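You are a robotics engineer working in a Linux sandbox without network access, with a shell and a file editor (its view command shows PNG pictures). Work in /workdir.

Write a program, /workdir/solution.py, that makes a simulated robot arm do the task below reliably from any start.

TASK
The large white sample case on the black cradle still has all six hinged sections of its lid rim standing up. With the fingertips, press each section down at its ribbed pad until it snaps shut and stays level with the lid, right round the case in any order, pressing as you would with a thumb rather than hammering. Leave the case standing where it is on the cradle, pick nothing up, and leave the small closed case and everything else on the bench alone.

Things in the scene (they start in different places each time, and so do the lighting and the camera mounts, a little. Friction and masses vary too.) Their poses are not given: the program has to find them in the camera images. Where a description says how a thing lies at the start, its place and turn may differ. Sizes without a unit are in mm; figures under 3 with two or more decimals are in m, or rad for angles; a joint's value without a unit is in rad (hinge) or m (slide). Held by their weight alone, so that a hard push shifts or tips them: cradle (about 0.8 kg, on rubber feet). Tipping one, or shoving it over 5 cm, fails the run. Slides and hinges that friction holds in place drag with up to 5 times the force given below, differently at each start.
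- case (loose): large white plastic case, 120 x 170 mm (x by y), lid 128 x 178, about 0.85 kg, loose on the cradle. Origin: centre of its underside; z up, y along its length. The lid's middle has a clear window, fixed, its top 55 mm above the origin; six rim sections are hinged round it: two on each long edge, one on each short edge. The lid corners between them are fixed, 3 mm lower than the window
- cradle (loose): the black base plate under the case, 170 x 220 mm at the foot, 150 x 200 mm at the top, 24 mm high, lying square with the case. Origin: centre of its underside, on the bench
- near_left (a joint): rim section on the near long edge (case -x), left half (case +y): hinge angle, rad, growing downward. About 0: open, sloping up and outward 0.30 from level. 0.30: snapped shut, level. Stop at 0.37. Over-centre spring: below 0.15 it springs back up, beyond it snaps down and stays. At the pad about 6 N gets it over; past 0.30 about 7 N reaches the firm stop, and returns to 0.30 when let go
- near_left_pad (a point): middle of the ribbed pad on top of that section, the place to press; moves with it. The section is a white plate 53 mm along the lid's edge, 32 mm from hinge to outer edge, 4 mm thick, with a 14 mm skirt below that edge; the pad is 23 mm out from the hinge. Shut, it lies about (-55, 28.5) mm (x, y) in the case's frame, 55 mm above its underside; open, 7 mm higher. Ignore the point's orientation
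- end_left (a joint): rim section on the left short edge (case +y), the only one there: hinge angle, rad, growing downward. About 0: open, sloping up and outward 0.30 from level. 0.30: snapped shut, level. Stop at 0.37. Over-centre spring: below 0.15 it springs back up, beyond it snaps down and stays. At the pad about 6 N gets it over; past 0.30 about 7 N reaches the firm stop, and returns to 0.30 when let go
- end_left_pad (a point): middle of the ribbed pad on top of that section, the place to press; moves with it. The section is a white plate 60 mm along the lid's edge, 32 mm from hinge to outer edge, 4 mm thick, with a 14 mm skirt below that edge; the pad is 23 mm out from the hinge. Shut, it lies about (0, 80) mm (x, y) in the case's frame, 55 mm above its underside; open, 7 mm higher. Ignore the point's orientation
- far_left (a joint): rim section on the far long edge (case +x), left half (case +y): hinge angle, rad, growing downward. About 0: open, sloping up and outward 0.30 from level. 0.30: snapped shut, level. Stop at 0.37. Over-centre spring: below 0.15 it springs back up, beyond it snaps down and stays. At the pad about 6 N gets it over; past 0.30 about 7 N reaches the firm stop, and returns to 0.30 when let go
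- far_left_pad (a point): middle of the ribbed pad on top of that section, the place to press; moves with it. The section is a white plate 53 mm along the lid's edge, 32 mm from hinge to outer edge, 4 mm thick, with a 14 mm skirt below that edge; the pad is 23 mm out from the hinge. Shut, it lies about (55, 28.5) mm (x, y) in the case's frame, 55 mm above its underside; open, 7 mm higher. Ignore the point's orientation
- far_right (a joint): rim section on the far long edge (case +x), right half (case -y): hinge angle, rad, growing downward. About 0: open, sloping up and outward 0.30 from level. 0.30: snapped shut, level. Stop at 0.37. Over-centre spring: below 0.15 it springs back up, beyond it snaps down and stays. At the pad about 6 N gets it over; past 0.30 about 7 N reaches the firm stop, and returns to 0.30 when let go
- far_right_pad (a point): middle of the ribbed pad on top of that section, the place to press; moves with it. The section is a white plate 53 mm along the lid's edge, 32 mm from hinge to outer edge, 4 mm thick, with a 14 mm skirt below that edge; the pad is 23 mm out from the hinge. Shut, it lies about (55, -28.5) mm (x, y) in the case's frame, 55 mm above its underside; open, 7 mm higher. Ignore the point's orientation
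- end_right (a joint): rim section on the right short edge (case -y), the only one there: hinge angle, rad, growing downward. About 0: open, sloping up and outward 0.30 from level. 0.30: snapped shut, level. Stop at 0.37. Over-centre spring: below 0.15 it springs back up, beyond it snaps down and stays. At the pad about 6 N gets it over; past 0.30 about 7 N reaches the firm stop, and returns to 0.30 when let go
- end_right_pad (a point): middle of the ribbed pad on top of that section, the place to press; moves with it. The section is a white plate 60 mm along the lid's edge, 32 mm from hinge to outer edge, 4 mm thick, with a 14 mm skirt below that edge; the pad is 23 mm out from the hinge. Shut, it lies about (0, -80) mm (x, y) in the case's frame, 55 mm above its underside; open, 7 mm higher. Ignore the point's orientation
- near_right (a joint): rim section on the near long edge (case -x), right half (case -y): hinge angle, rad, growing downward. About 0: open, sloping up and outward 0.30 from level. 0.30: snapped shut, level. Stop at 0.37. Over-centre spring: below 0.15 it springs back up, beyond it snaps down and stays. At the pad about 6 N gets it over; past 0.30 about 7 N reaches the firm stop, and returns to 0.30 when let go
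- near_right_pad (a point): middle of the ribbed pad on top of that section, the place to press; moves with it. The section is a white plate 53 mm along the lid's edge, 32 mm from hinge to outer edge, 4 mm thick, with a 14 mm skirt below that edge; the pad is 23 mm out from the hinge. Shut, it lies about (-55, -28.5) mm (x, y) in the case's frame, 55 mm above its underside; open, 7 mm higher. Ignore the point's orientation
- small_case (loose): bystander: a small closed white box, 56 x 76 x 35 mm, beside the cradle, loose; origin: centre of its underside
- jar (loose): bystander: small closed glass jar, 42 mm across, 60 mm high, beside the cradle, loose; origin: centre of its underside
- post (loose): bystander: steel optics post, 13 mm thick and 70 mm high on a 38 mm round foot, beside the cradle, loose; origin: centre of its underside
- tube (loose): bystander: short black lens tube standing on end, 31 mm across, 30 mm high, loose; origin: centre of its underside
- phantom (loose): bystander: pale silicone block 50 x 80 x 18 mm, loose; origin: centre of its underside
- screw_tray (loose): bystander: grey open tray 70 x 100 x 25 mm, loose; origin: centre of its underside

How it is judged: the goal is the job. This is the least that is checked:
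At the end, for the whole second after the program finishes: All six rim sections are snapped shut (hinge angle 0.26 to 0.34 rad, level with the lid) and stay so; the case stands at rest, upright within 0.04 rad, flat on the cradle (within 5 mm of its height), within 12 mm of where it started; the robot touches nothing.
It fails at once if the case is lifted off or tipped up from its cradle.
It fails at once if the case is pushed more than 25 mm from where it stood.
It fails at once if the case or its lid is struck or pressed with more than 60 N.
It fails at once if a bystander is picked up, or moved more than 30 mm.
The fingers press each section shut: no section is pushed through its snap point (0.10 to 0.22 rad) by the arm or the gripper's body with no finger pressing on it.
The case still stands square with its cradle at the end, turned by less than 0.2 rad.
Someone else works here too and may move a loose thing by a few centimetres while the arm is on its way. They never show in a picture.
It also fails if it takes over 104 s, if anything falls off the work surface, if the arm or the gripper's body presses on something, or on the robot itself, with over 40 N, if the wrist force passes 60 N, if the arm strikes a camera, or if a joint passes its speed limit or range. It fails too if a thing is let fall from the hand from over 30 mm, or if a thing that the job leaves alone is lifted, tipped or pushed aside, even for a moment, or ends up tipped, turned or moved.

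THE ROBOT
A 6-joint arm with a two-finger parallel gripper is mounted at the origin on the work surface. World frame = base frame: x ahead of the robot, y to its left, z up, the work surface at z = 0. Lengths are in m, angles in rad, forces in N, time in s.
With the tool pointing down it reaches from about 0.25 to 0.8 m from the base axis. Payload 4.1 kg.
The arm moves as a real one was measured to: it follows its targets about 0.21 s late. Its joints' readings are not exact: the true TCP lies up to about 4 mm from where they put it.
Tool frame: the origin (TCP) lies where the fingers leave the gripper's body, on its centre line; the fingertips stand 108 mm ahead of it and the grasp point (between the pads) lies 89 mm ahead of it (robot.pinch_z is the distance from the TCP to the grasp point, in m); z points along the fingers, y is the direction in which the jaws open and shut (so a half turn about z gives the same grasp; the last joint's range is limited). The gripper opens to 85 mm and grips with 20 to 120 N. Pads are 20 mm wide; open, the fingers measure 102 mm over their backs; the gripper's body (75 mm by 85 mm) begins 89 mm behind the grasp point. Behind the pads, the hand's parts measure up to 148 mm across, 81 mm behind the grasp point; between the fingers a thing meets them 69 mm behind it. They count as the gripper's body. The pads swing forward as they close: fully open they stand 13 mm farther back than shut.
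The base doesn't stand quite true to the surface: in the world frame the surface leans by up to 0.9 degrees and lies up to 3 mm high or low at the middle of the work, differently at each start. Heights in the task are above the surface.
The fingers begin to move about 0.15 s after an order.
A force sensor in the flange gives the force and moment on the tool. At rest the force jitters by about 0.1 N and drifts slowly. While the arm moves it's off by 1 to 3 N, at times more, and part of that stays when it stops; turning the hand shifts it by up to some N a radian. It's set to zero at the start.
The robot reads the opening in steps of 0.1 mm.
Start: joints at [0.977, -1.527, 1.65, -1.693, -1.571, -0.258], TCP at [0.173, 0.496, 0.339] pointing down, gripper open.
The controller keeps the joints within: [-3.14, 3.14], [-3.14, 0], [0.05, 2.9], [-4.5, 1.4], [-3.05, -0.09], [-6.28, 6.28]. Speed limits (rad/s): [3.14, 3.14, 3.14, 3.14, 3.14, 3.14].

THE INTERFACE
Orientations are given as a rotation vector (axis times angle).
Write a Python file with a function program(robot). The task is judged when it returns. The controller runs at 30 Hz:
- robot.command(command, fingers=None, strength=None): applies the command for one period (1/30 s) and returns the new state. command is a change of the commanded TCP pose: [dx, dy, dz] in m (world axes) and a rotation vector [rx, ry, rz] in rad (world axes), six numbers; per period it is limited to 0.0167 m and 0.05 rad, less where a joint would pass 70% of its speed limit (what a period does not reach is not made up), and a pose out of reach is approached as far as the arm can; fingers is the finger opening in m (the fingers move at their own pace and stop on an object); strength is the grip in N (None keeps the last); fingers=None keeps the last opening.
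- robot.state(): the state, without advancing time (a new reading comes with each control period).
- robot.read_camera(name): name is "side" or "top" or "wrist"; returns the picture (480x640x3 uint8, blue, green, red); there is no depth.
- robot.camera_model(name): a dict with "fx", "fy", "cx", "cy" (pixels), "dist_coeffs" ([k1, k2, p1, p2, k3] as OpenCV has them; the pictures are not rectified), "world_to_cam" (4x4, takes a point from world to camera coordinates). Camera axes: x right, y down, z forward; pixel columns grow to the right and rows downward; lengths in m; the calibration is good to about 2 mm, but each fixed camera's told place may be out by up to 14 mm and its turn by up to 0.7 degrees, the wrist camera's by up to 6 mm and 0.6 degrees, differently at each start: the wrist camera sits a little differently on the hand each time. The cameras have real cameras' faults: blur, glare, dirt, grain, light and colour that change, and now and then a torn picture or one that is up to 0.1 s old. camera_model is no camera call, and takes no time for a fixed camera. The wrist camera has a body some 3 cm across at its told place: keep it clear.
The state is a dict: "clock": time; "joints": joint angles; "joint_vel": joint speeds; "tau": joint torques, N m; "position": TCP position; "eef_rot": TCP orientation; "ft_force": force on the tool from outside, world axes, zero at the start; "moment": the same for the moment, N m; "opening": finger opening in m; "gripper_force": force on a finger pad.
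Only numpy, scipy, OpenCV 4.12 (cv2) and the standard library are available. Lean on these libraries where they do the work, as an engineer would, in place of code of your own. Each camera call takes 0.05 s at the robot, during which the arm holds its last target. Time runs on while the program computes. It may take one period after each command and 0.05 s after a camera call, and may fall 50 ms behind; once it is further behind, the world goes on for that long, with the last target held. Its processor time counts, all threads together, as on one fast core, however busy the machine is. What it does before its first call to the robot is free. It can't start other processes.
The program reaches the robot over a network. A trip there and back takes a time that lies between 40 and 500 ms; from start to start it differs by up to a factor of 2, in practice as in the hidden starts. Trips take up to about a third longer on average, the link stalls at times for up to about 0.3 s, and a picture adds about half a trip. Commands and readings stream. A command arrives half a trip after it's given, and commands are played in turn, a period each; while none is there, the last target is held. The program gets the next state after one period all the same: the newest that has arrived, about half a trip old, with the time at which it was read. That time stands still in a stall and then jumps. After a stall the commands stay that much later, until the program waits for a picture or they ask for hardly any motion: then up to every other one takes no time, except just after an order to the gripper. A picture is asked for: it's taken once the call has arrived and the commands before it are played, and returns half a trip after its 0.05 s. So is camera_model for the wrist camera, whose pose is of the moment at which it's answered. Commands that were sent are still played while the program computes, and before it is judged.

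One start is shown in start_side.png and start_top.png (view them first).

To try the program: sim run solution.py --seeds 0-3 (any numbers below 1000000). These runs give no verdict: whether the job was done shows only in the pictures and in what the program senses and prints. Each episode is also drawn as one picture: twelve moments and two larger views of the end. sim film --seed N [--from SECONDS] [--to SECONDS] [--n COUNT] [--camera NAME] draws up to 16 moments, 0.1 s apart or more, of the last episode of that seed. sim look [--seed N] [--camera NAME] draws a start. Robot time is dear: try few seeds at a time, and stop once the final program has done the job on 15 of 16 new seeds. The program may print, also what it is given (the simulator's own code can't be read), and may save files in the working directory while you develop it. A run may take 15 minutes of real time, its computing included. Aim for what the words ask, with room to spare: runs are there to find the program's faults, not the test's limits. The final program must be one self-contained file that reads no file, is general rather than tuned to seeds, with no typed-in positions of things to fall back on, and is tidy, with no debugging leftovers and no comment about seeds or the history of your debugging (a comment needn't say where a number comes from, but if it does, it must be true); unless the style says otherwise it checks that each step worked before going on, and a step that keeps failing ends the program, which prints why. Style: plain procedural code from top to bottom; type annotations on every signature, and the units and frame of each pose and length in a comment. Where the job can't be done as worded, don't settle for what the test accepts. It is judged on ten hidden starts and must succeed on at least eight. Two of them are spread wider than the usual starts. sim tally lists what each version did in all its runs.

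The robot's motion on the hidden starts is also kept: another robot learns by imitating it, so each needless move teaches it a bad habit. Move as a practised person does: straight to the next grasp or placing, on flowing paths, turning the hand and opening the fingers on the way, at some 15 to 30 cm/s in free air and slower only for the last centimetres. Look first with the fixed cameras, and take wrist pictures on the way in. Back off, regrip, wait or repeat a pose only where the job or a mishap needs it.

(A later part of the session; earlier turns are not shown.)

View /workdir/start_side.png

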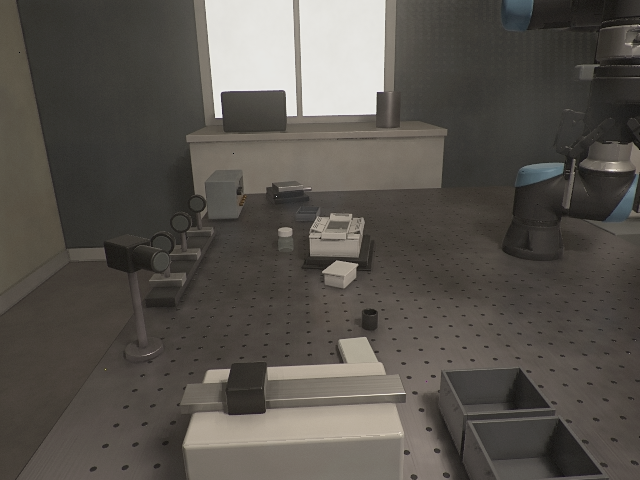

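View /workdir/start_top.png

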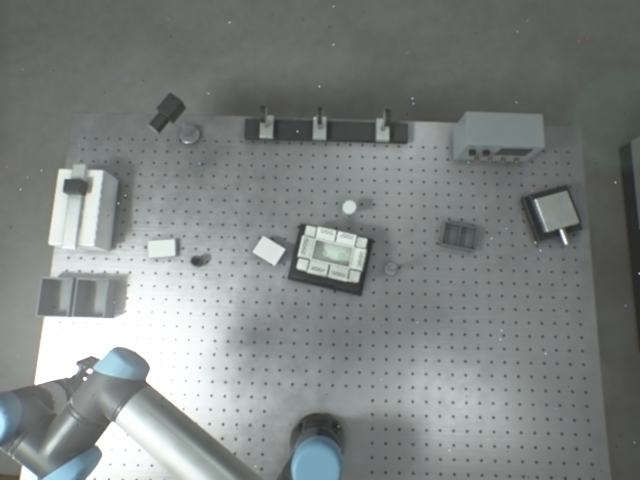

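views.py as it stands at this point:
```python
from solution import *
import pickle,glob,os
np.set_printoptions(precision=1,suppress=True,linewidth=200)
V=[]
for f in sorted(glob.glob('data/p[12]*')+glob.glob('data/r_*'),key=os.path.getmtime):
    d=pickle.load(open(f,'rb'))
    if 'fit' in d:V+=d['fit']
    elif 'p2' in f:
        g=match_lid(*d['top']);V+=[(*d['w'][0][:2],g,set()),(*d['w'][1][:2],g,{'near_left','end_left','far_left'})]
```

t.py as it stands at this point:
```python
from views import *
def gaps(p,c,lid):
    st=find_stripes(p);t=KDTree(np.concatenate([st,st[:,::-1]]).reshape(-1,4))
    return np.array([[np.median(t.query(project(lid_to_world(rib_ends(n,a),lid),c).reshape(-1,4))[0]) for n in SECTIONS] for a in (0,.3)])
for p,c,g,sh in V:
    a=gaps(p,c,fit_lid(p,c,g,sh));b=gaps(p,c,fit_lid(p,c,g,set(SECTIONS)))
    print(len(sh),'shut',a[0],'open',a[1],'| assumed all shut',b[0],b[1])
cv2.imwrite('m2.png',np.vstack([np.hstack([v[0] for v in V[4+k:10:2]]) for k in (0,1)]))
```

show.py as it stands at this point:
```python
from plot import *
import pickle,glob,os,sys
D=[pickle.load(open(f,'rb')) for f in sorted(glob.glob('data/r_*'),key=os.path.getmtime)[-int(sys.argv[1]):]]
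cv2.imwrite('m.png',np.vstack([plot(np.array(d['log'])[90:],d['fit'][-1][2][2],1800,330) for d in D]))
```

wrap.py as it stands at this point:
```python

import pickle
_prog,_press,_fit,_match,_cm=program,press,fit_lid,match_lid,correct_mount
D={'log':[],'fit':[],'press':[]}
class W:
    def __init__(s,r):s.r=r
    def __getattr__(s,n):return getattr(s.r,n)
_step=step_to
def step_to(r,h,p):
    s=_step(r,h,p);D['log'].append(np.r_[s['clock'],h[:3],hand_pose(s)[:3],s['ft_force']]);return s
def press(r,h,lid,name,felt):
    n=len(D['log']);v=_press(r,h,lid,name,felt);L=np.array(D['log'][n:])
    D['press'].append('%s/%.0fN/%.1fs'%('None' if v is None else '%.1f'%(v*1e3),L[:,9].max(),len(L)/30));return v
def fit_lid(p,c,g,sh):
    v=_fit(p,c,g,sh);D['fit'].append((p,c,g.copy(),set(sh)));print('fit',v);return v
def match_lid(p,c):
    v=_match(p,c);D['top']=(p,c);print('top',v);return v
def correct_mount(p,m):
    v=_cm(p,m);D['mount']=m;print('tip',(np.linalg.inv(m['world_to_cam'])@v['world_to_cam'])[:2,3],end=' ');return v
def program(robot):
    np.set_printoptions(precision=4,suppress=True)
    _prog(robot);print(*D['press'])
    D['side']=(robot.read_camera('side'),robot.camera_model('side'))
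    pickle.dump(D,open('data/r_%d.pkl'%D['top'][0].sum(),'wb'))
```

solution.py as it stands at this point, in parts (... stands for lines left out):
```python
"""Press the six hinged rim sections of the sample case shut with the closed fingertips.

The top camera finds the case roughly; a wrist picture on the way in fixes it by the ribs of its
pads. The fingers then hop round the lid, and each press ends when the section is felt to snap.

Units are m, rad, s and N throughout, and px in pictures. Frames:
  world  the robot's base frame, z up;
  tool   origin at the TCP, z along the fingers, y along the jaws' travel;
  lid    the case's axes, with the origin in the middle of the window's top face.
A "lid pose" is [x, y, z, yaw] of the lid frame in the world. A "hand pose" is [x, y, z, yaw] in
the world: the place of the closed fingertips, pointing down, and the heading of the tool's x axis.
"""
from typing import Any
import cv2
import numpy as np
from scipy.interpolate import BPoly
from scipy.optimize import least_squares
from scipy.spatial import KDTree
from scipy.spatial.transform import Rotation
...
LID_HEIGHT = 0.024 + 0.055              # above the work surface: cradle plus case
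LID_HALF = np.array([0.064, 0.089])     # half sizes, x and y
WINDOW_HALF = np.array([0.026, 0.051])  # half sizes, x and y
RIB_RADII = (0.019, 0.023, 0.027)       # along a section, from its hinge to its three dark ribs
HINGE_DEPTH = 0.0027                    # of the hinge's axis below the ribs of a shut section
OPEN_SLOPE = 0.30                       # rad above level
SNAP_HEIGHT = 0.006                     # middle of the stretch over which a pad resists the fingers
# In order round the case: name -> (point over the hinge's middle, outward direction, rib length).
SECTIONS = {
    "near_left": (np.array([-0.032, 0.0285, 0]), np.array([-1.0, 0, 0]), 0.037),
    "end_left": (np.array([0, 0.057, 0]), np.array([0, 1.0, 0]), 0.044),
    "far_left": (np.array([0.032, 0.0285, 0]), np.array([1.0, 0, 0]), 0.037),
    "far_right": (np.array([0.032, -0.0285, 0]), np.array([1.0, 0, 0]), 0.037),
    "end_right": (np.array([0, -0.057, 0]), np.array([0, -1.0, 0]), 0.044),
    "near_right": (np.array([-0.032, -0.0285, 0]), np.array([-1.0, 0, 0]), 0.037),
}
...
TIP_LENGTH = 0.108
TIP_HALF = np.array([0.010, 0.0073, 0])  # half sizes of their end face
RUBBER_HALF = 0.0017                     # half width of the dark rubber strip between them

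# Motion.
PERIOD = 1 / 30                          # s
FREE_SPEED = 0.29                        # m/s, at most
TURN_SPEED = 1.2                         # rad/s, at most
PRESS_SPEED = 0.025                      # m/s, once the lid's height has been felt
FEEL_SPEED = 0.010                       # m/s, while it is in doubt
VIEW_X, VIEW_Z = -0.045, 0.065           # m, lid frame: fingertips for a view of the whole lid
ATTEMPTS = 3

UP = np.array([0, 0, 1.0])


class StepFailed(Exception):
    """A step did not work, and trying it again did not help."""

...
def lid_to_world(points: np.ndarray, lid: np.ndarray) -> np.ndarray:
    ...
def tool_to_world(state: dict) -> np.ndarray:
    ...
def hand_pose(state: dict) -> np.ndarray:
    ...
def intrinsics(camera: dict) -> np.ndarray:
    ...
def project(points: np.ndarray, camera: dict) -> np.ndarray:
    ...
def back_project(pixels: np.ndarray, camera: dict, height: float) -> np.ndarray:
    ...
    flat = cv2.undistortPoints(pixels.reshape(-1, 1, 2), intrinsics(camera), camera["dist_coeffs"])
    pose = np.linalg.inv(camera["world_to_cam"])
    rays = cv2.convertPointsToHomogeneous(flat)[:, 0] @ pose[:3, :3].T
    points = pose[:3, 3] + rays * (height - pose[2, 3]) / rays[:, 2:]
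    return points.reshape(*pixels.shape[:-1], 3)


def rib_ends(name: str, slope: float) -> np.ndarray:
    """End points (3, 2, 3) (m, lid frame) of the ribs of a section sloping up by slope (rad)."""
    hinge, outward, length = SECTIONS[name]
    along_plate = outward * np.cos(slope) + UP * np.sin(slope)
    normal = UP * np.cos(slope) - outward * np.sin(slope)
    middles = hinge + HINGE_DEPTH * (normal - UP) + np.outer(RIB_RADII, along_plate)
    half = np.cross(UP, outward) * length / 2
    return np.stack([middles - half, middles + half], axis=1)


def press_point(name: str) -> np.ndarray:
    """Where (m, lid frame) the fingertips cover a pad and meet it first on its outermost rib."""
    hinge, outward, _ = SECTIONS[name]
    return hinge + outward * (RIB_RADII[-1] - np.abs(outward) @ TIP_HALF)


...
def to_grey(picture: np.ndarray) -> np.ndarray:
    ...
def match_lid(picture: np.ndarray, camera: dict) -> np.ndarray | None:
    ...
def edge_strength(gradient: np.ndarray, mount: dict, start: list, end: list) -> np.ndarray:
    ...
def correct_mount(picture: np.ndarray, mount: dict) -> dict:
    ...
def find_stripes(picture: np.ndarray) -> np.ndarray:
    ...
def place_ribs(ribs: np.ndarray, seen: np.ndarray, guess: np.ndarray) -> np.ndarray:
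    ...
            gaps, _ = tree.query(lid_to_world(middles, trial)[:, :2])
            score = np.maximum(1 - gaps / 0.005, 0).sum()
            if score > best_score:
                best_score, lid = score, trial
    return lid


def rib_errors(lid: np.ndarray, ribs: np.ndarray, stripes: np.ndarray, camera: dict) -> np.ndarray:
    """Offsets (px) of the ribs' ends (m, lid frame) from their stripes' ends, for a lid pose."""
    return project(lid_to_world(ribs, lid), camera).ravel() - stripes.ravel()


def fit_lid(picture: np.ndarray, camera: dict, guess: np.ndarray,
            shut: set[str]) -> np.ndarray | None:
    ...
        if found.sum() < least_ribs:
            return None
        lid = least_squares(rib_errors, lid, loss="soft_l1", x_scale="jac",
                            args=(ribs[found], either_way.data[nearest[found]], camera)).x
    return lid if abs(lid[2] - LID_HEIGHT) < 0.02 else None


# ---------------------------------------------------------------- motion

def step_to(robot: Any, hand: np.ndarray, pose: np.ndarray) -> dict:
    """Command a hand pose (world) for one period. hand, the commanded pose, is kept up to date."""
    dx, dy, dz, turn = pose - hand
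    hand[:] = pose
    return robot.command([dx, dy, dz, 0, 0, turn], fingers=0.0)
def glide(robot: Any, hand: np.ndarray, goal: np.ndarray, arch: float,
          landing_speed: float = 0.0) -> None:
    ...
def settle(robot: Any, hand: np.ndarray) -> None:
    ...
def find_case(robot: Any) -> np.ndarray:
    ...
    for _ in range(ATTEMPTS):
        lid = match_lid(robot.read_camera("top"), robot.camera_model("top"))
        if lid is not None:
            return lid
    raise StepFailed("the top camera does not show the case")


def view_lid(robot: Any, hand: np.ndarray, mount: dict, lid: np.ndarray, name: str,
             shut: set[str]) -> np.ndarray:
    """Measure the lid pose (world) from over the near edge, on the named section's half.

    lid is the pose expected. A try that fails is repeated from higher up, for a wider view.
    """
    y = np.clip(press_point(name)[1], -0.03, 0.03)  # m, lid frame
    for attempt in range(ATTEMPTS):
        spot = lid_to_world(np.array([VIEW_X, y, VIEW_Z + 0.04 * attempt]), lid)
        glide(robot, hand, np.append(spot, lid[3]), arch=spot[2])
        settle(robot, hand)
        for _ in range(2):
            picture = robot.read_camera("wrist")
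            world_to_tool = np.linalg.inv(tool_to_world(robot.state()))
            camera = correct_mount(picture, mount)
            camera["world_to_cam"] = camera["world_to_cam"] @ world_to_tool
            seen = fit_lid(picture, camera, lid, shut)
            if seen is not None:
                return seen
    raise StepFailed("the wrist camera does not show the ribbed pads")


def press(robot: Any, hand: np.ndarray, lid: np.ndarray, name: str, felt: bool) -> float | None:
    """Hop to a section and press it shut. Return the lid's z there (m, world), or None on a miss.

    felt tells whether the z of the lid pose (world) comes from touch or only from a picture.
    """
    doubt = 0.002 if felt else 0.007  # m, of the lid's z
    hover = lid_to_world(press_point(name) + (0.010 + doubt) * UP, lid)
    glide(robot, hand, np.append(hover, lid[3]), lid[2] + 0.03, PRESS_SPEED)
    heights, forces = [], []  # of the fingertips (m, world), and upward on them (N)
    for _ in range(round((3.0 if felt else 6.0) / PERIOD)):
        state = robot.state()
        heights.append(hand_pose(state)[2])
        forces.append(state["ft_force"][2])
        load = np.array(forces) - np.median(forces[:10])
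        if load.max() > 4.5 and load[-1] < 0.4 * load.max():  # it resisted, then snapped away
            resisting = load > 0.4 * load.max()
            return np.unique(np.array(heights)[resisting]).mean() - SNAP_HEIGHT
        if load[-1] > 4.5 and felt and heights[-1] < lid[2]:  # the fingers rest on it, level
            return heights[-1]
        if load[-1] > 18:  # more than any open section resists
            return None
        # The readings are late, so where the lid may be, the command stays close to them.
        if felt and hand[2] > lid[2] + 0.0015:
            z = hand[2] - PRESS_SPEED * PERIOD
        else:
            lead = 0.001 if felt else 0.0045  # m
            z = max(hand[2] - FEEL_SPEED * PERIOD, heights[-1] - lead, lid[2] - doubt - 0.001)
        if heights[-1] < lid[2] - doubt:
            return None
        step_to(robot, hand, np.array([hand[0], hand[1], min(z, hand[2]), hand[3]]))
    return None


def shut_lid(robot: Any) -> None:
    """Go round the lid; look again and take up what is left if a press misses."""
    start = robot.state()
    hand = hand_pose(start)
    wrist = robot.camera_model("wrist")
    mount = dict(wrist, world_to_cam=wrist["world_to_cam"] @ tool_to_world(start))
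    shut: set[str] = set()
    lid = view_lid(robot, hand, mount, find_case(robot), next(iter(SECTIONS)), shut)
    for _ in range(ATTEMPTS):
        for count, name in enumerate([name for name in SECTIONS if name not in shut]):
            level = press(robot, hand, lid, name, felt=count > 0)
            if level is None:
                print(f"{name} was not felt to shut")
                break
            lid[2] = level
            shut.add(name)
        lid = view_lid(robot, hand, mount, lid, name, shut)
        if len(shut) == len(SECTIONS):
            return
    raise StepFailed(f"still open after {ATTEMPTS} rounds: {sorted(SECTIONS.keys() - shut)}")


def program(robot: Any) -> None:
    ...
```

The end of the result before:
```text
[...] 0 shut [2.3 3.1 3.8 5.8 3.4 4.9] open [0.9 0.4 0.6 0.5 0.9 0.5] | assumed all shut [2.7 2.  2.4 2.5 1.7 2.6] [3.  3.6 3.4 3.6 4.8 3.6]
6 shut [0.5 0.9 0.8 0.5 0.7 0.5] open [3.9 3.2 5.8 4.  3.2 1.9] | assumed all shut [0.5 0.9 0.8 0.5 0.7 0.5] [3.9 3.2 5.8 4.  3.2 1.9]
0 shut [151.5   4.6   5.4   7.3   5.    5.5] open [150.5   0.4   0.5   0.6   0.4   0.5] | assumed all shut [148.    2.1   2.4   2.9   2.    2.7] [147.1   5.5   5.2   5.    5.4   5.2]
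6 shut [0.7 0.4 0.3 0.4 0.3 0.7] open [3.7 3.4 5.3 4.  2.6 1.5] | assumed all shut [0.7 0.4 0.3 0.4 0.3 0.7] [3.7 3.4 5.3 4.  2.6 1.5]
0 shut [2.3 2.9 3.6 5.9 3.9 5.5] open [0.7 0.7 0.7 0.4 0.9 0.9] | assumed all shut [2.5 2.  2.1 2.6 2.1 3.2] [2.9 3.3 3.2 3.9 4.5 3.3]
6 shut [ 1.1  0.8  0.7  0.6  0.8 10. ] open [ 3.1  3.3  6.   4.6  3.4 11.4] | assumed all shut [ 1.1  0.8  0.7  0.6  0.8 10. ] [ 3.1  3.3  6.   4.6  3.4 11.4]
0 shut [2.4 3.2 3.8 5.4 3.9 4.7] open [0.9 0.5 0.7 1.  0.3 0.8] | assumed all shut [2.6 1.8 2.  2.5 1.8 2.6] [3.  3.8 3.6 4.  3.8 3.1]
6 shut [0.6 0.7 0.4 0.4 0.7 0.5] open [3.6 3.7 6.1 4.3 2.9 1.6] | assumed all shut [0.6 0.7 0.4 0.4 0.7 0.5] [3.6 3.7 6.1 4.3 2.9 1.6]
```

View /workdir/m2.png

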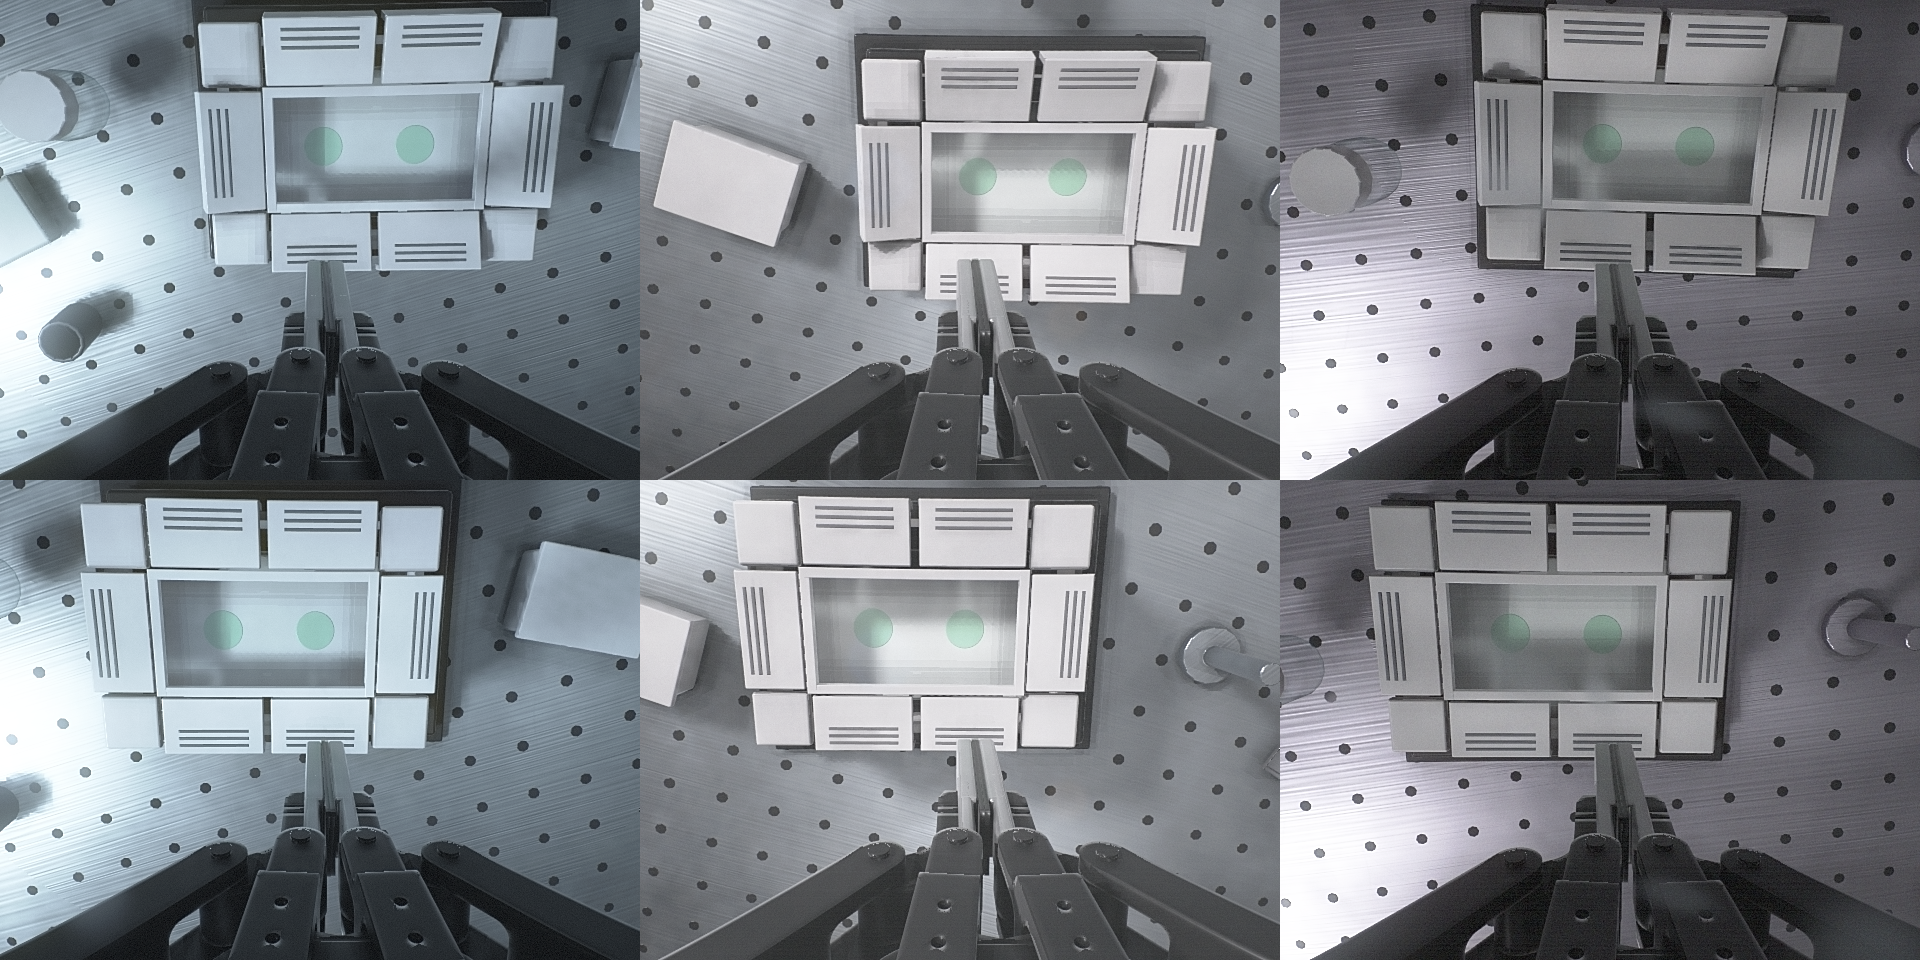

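```bash
cd /workdir; cat > ed.py <<'E'
s=open('solution.py').read()
def between(a,b,new):
    global s
    i=s.index(a);j=s.index(b,i);s=s[:i]+new+s[j:]
def rep(a,b):
    global s
    assert s.count(a)==1,a;s=s.replace(a,b)
between('def rib_ends','def press_point','''def rib_ends(shut: set[str]) -> np.ndarray:
    """End points (18, 2, 3) (m, lid frame) of all the ribs when the named sections are shut."""
    ribs = []
    for name, (hinge, outward, length) in SECTIONS.items():
        slope = 0.0 if name in shut else OPEN_SLOPE
        along_plate = outward * np.cos(slope) + UP * np.sin(slope)
        normal = UP * np.cos(slope) - outward * np.sin(slope)
        middles = hinge + HINGE_DEPTH * (normal - UP) + np.outer(RIB_RADII, along_plate)
        half = np.cross(UP, outward) * length / 2
        ribs.append(np.stack([middles - half, middles + half], axis=1))
    return np.concatenate(ribs)


''')
between('def rib_errors','# ---------------------------------------------------------------- motion','''def align_ribs(ribs: np.ndarray, stripes: np.ndarray, camera: dict,
               guess: np.ndarray) -> tuple[np.ndarray, float]:
    """The lid pose (world) that lays ribs (m, lid frame) on their stripes (px), and its misfit."""
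    fit = least_squares(lambda lid: project(lid_to_world(ribs, lid), camera).ravel() - stripes.ravel(),
                        guess, loss="soft_l1", x_scale="jac", ftol=1e-3)
    return fit.x, fit.cost


def fit_lid(picture: np.ndarray, camera: dict, guess: np.ndarray,
            shut: set[str]) -> tuple[np.ndarray, set[str]] | None:
    """The lid pose (world) and the shut sections that a wrist picture shows, or None.

    guess and shut are what is expected; a section that is hidden keeps its expected state.
    """
    least_ribs = 9
    stripes, ribs = find_stripes(picture), rib_ends(shut)
    if len(stripes) < least_ribs:
        return None
    lid = place_ribs(ribs, back_project(stripes, camera, guess[2] + ribs[..., 2].mean()), guess)
    either_way = KDTree(np.concatenate([stripes, stripes[:, ::-1]]).reshape(-1, 4))
    for tolerance in (14, 10, 7):  # px
        gaps, nearest = either_way.query(project(lid_to_world(ribs, lid), camera).reshape(-1, 4))
        found = gaps < tolerance
        if found.sum() < least_ribs:
            return None
        matched = either_way.data[nearest[found]]
        lid, misfit = align_ribs(ribs[found], matched, camera, lid)
    for _ in SECTIONS:  # change one section's state at a time, while that clearly fits better
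        trials = [shut ^ {name} for name in SECTIONS]
        fits = [align_ribs(rib_ends(trial)[found], matched, camera, lid) for trial in trials]
        best = np.argmin([cost for _, cost in fits])
        if fits[best][1] > 0.9 * misfit - 1:
            break
        shut, (lid, misfit) = trials[best], fits[best]
    sound = misfit < 1.5 * found.sum() and abs(lid[2] - LID_HEIGHT) < 0.02
    return (lid, shut) if sound else None


''')
rep('''    fit = least_squares(lambda lid: project(lid_to_world(ribs, lid), camera).ravel() - stripes.ravel(),
                        guess, loss="soft_l1", x_scale="jac", ftol=1e-3)
''','''    def errors(lid: np.ndarray) -> np.ndarray:
        return project(lid_to_world(ribs, lid), camera).ravel() - stripes.ravel()

    fit = least_squares(errors, guess, loss="soft_l1", x_scale="jac", ftol=1e-3)
''')
rep('''             shut: set[str]) -> np.ndarray:
    """Measure the lid pose (world) from over the near edge, on the named section's half.

    lid is the pose expected. A try that fails is repeated from higher up, for a wider view.
''','''             shut: set[str]) -> tuple[np.ndarray, set[str]]:
    """The lid pose (world) and the shut sections, seen from the named section's half of the case.

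    lid and shut are what is expected. A look that fails is repeated from higher up.
''')
rep('-0.045, 0.065','-0.048, 0.075')
rep('FEEL_SPEED = 0.010','FEEL_SPEED = 0.012')
between('    doubt = 0.002','def shut_lid','''    # Speed (m/s); how far the lid may lie above and below its z (m); how far the command may
    # run ahead of the late readings between those heights (m), which bounds the force.
    if felt:
        speed, above, below, lead = PRESS_SPEED, 0.001, 0.003, 0.001
    else:
        speed, above, below, lead = FEEL_SPEED, 0.005, 0.010, 0.004
    hover = lid_to_world(press_point(name) + (0.011 + above) * UP, lid)
    glide(robot, hand, np.append(hover, lid[3]), arch=lid[2] + 0.03, landing_speed=speed)
    heights, forces = [], []  # of the fingertips (m, world), and upward on them (N)
    for _ in range(round(6.0 / PERIOD)):
        state = robot.state()
        tips = hand_pose(state)[:3]
        lowest = lid[2] + above
        if np.linalg.norm((tips - hover)[:2]) < 0.035:  # the readings have left the last pad
            heights.append(tips[2])
            forces.append(state["ft_force"][2])
            load = np.array(forces) - np.median(forces[:7])
            if load.max() > TOUCH_FORCE and load[-1] < 0.4 * load.max():  # it has snapped away
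                resisting = load > 0.4 * load.max()
                level = np.unique(np.array(heights)[resisting]).mean() - SNAP_HEIGHT
                return level if level < lid[2] + above + 0.003 else None
            if load[-1] > TOUCH_FORCE and felt and tips[2] < lid[2] + above:  # it lies level
                return tips[2]
            if load[-1] > BLOCKED_FORCE or tips[2] < lid[2] - below:
                return None
            lowest = min(lowest, tips[2] - lead)
        descent = np.clip(hand[2] - lowest, 0, speed * PERIOD)
        step_to(robot, hand, hand - [0, 0, descent, 0])
    return None


''')
rep('ATTEMPTS = 3\n','''TOUCH_FORCE = 4.5                        # N, between the sensor's error and a pad's resistance
BLOCKED_FORCE = 15.0                     # N, more than a pad's resistance
ATTEMPTS = 3
''')
rep('''    shut: set[str] = set()
    lid = view_lid(robot, hand, mount, find_case(robot), next(iter(SECTIONS)), shut)''','''    name = next(iter(SECTIONS))
    lid, shut = view_lid(robot, hand, mount, find_case(robot), name, set())''')
rep('        lid = view_lid','        lid, shut = view_lid')
rep('Go round the lid; look again and take up what is left if a press misses.','Go round the lid, then rise and look; after a miss, do so at once and take up what is left.')
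rep('''when the section is felt to snap.
''','''when the section is felt to snap.
A wrist picture on the way out confirms that all six lie level.
''')
open('solution.py','w').write(s)
E
python3 ed.py; sed -i "s/print('fit',v)/print('fit',v and (v[0],len(sh),len(v[1])))/" wrap.py
cat > t.py <<'E'
from views import *
import time,solution
rng=np.random.default_rng(0)
for p,c,g,sh in V:
    t=time.process_time();l,s=fit_lid(p,c,g,sh);t=time.process_time()-t
    o=[fit_lid(p,c,g,sh^{n}) for n in SECTIONS]
    q=[fit_lid(p,c,l+rng.uniform(-1,1,4)*[.05,.05,.014,.4],sh) for _ in range(12)]
    print(len(sh),s==sh,'%.2f'%t,[r and int(r[1]==sh) for r in o],[r and int(r[1]==sh and abs(r[0]-l)[:3].max()<.001) for r in q])
E
python3 t.py
```

```text
0 True 0.05 [1, 1, 1, 1, 1, 1] [None, 1, 1, 1, 1, 1, 1, 1, 1, 1, 1, 1]
3 True 0.05 [1, 1, 1, 1, 1, 1] [1, 1, 1, 1, 1, 1, 1, None, 1, 1, 1, 1]
0 True 0.03 [1, 1, 1, 1, 1, 1] [1, 1, 1, 1, 1, 1, 1, 1, 1, 1, 1, 1]
3 True 0.04 [1, 1, 1, 1, 1, 1] [1, None, 1, 1, 1, 1, 1, 1, 1, 1, 1, 1]
0 True 0.04 [1, 1, 1, 1, 1, 1] [None, None, 1, None, 1, 1, 1, 1, 1, 1, 1, 1]
6 True 0.04 [1, 1, 1, 1, 1, 1] [1, 1, 1, 1, 1, 1, 1, 1, 1, 1, 1, 1]
0 True 0.03 [0, 1, 1, 1, 1, 1] [1, 1, 1, None, 1, 1, 1, 1, 1, 1, 1, 1]
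6 True 0.03 [1, 1, 1, 1, 1, 0] [1, 1, 1, 1, 1, 1, 1, 1, 1, 1, 1, 1]
0 True 0.05 [1, 1, 1, 1, 1, 1] [1, 1, 1, 1, 1, 1, 1, None, 1, 1, 1, 1]
6 True 0.05 [1, 1, 1, 1, 1, 0] [1, 1, 1, 1, 1, 1, 1, 1, 1, 1, 1, 1]
0 True 0.03 [1, 1, 1, 1, 1, 1] [1, 1, 1, 1, 1, 1, 1, 1, 1, 1, 1, 1]
6 True 0.04 [1, 1, 1, 1, 1, 0] [None, 1, 1, 1, 1, 1, 1, 1, 1, 1, 1, 1]
```

```bash
cd /workdir; head -7 ed.py > ed2.py; cat >> ed2.py <<'E'
i=s.index('    "near_left": (');j=s.index('}',i)
s=s[:i]+''.join(reversed(s[i:j].splitlines(True)))+s[j:]
between('def view_lid','def press(','''def read_lid(robot: Any, mount: dict, lid: np.ndarray,
             shut: set[str]) -> tuple[np.ndarray, set[str]] | None:
    """Take a wrist picture; return the lid pose (world) and the shut sections in it, or None."""
    picture = robot.read_camera("wrist")
    world_to_tool = np.linalg.inv(tool_to_world(robot.state()))
    mount = correct_mount(picture, mount)
    camera = dict(mount, world_to_cam=mount["world_to_cam"] @ world_to_tool)
    for rise in (0.0, 0.008, -0.008):  # m; a start at the wrong height can mix up the ribs
        seen = fit_lid(picture, camera, lid + [0, 0, rise, 0], shut)
        if seen is not None:
            return seen
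    return None


def view_lid(robot: Any, hand: np.ndarray, mount: dict, lid: np.ndarray,
             shut: set[str]) -> tuple[np.ndarray, set[str]]:
    """Go over the case's near edge; return the lid pose (world) and the shut sections seen there.

    lid and shut are what is expected. A look that fails twice is repeated from higher up.
    """
    for attempt in range(ATTEMPTS):
        spot = lid_to_world(VIEW_POINT + 0.04 * attempt * UP, lid)
        glide(robot, hand, np.append(spot, lid[3]), arch=spot[2])
        settle(robot, hand)
        seen = read_lid(robot, mount, lid, shut) or read_lid(robot, mount, lid, shut)
        if seen is not None:
            return seen
    raise StepFailed("the wrist camera does not show the ribbed pads")


''')
between('VIEW_X, VIEW_Z','TOUCH_FORCE','')
rep('ATTEMPTS = 3\n','VIEW_POINT = np.array([-0.048, 0, 0.075])  # m, lid frame: fingertips for a view of the whole lid\nATTEMPTS = 3\n')
rep('''                level = np.unique(np.array(heights)[resisting]).mean() - SNAP_HEIGHT
                return level if level < lid[2] + above + 0.003 else None
''','''                return np.unique(np.array(heights)[resisting]).mean() - SNAP_HEIGHT
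''')
rep('    name = next(iter(SECTIONS))\n','')
rep('find_case(robot), name, set()','find_case(robot), set()')
rep('mount, lid, name, shut)','mount, lid, shut)')
open('solution.py','w').write(s)
E
python3 ed2.py; cat solution.py wrap.py > dev.py
i=10; for o in "0.03,0" "-0.025,0.01" "0.0,0.022"; do cat dev.py > devx.py; cat >> devx.py <<E
_view=view_lid;N=[0]
def view_lid(*a):
    l,s=_view(*a);N[0]+=1
    if N[0]==1:l[:3]=lid_to_world(np.array([$o,0]),l)
    return l,s
E
sim run devx.py --seeds $i; i=$((i+1)); done; python3 show.py 3
```

View /workdir/m.png

```text
seed 10: ran (24.18 s, 0.33 s of it while the program computed)
  peaks (forces smoothed over 0.04 s; joint_speed as a share of its limit): {'wrist_N': 40.92, 'joint_speed': 0.19}
  printed:
    top [ 0.626   0.02    0.079  -0.4189]
    tip [-0.0035 -0.0033] fit (array([ 0.6307,  0.0171,  0.0761, -0.3853]), 0, 0)
    near_right was not felt to shut
    tip [-0.0035 -0.0037] fit (array([ 0.6316,  0.0168,  0.0765, -0.3794]), 0, 0)
    tip [-0.0039 -0.0033] fit (array([ 0.6329,  0.0168,  0.0758, -0.371 ]), 6, 6)
    All six sections are shut.
    None/16N/3.1s 77.2/9N/2.4s 76.6/9N/1.7s 75.4/8N/1.7s 75.9/8N/1.6s 76.4/9N/1.6s 76.9/9N/1.6s
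seed 10 drawn, picture: /workdir/pics/film_11_10.png
1 run
seed 11: ran (28.12 s, 0.28 s of it while the program computed)
  peaks (forces smoothed over 0.04 s; joint_speed as a share of its limit): {'wrist_N': 10.09, 'joint_speed': 0.41}
  printed:
    top [ 0.498   0.108   0.079  -0.5236]
    tip [-0.003   0.0021] fit (array([ 0.5094,  0.1063,  0.0727, -0.5214]), 0, 0)
    end_right was not felt to shut
    tip [-0.0052  0.0029] fit None
    fit (array([ 0.5353,  0.0823,  0.0731, -0.1338]), 1, 0)
    tip [-0.0048  0.0025] fit (array([ 0.5364,  0.0814,  0.0731, -0.1233]), 6, 6)
    All six sections are shut.
    60.0/6N/4.2s None/5N/4.2s 73.2/10N/2.4s 73.4/9N/1.5s 73.0/9N/1.7s 73.2/9N/1.6s 72.8/9N/1.6s 72.8/9N/1.5s
seed 11 drawn, picture: /workdir/pics/film_12_11.png
1 run
seed 12: ran (25.14 s, 0.26 s of it while the program computed)
  peaks (forces smoothed over 0.04 s; joint_speed as a share of its limit): {'wrist_N': 22.92, 'joint_speed': 0.2}
  printed:
    top [ 0.638   0.008   0.079  -0.3142]
    tip [-0.0004 -0.0066] fit (array([ 0.6346, -0.0075,  0.0841, -0.3576]), 0, 0)
    end_right was not felt to shut
    tip [-0.0004  0.0004] fit (array([ 0.6379, -0.0009,  0.084 , -0.3501]), 1, 2)
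    tip [-0.0004 -0.0004] fit (array([ 0.6378, -0.0019,  0.084 , -0.3518]), 6, 6)
    All six sections are shut.
    77.1/11N/3.7s None/17N/1.7s 79.5/8N/3.6s 79.5/8N/1.7s 78.0/9N/1.7s 76.7/10N/1.7s
seed 12 drawn, picture: /workdir/pics/film_13_12.png
1 run
```

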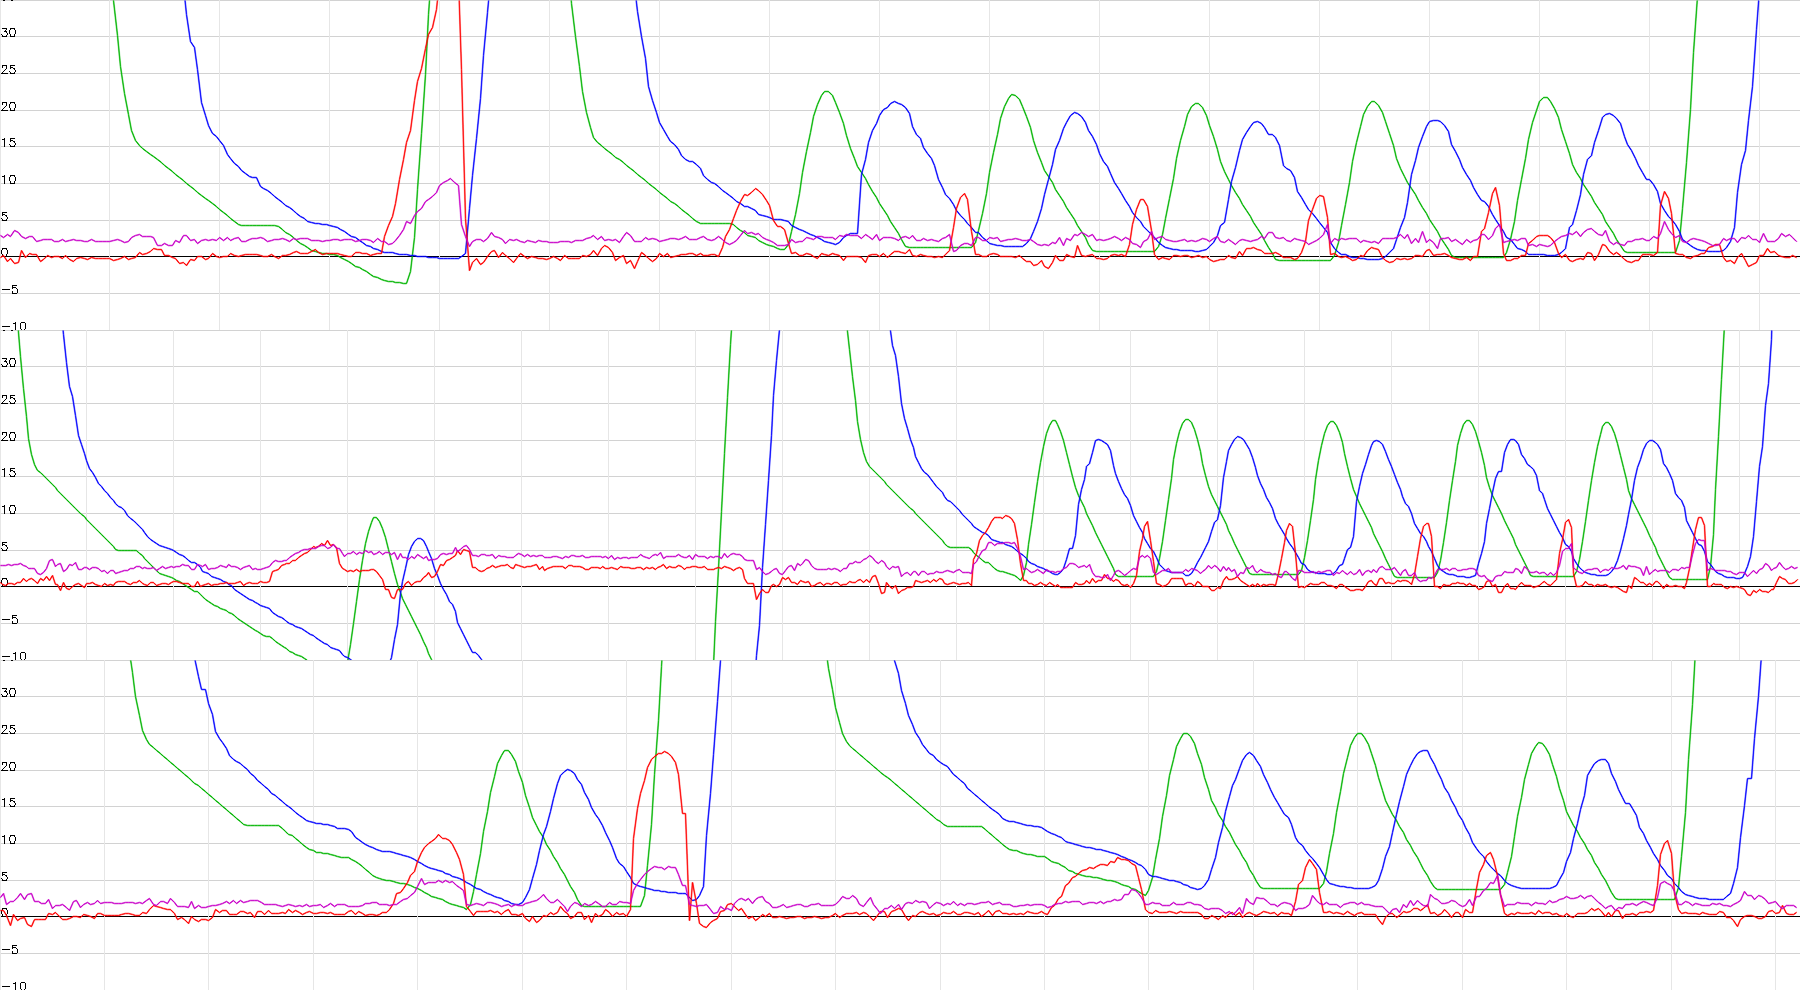

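```bash
cd /workdir; sim film --seed 11 --from 3.5 --to 11 --n 16 --camera wrist | tee o.txt; cp $(grep -o '/workdir.*png' o.txt) m2.png
cat > tips.py <<'E'
from views import *
m=pickle.load(open(glob.glob('data/r_*')[0],'rb'))['mount']
P=[v[0] for v in V]
for f in glob.glob('data/p1*'):P+=[w[0] for w in pickle.load(open(f,'rb'))['w'][1:]]
T=[]
for k,p in enumerate(P):
    c=correct_mount(p,m);o=np.array([285,232])
    t=cv2.resize(p[232:332,285:365],None,fx=3,fy=3,interpolation=cv2.INTER_CUBIC)
    for q in project(np.array([[.01,y,.108] for y in(-.0073,0,.0073)]),c):cv2.circle(t,tuple(((q-o+.5)*3).astype(int)),2,(0,0,255),-1)
    cv2.putText(t,str(k),(2,14),0,.5,(0,255,255));T.append(t)
n=8 if len(T)<49 else 12
T+=[T[0]*0]*(-len(T)%n)
cv2.imwrite('m.png',np.vstack([np.hstack(T[i:i+n]) for i in range(0,len(T),n)]))
E
python3 tips.py
```

View /workdir/m2.png

View /workdir/m.png

```text
picture: /workdir/pics/part_0_11.png
```

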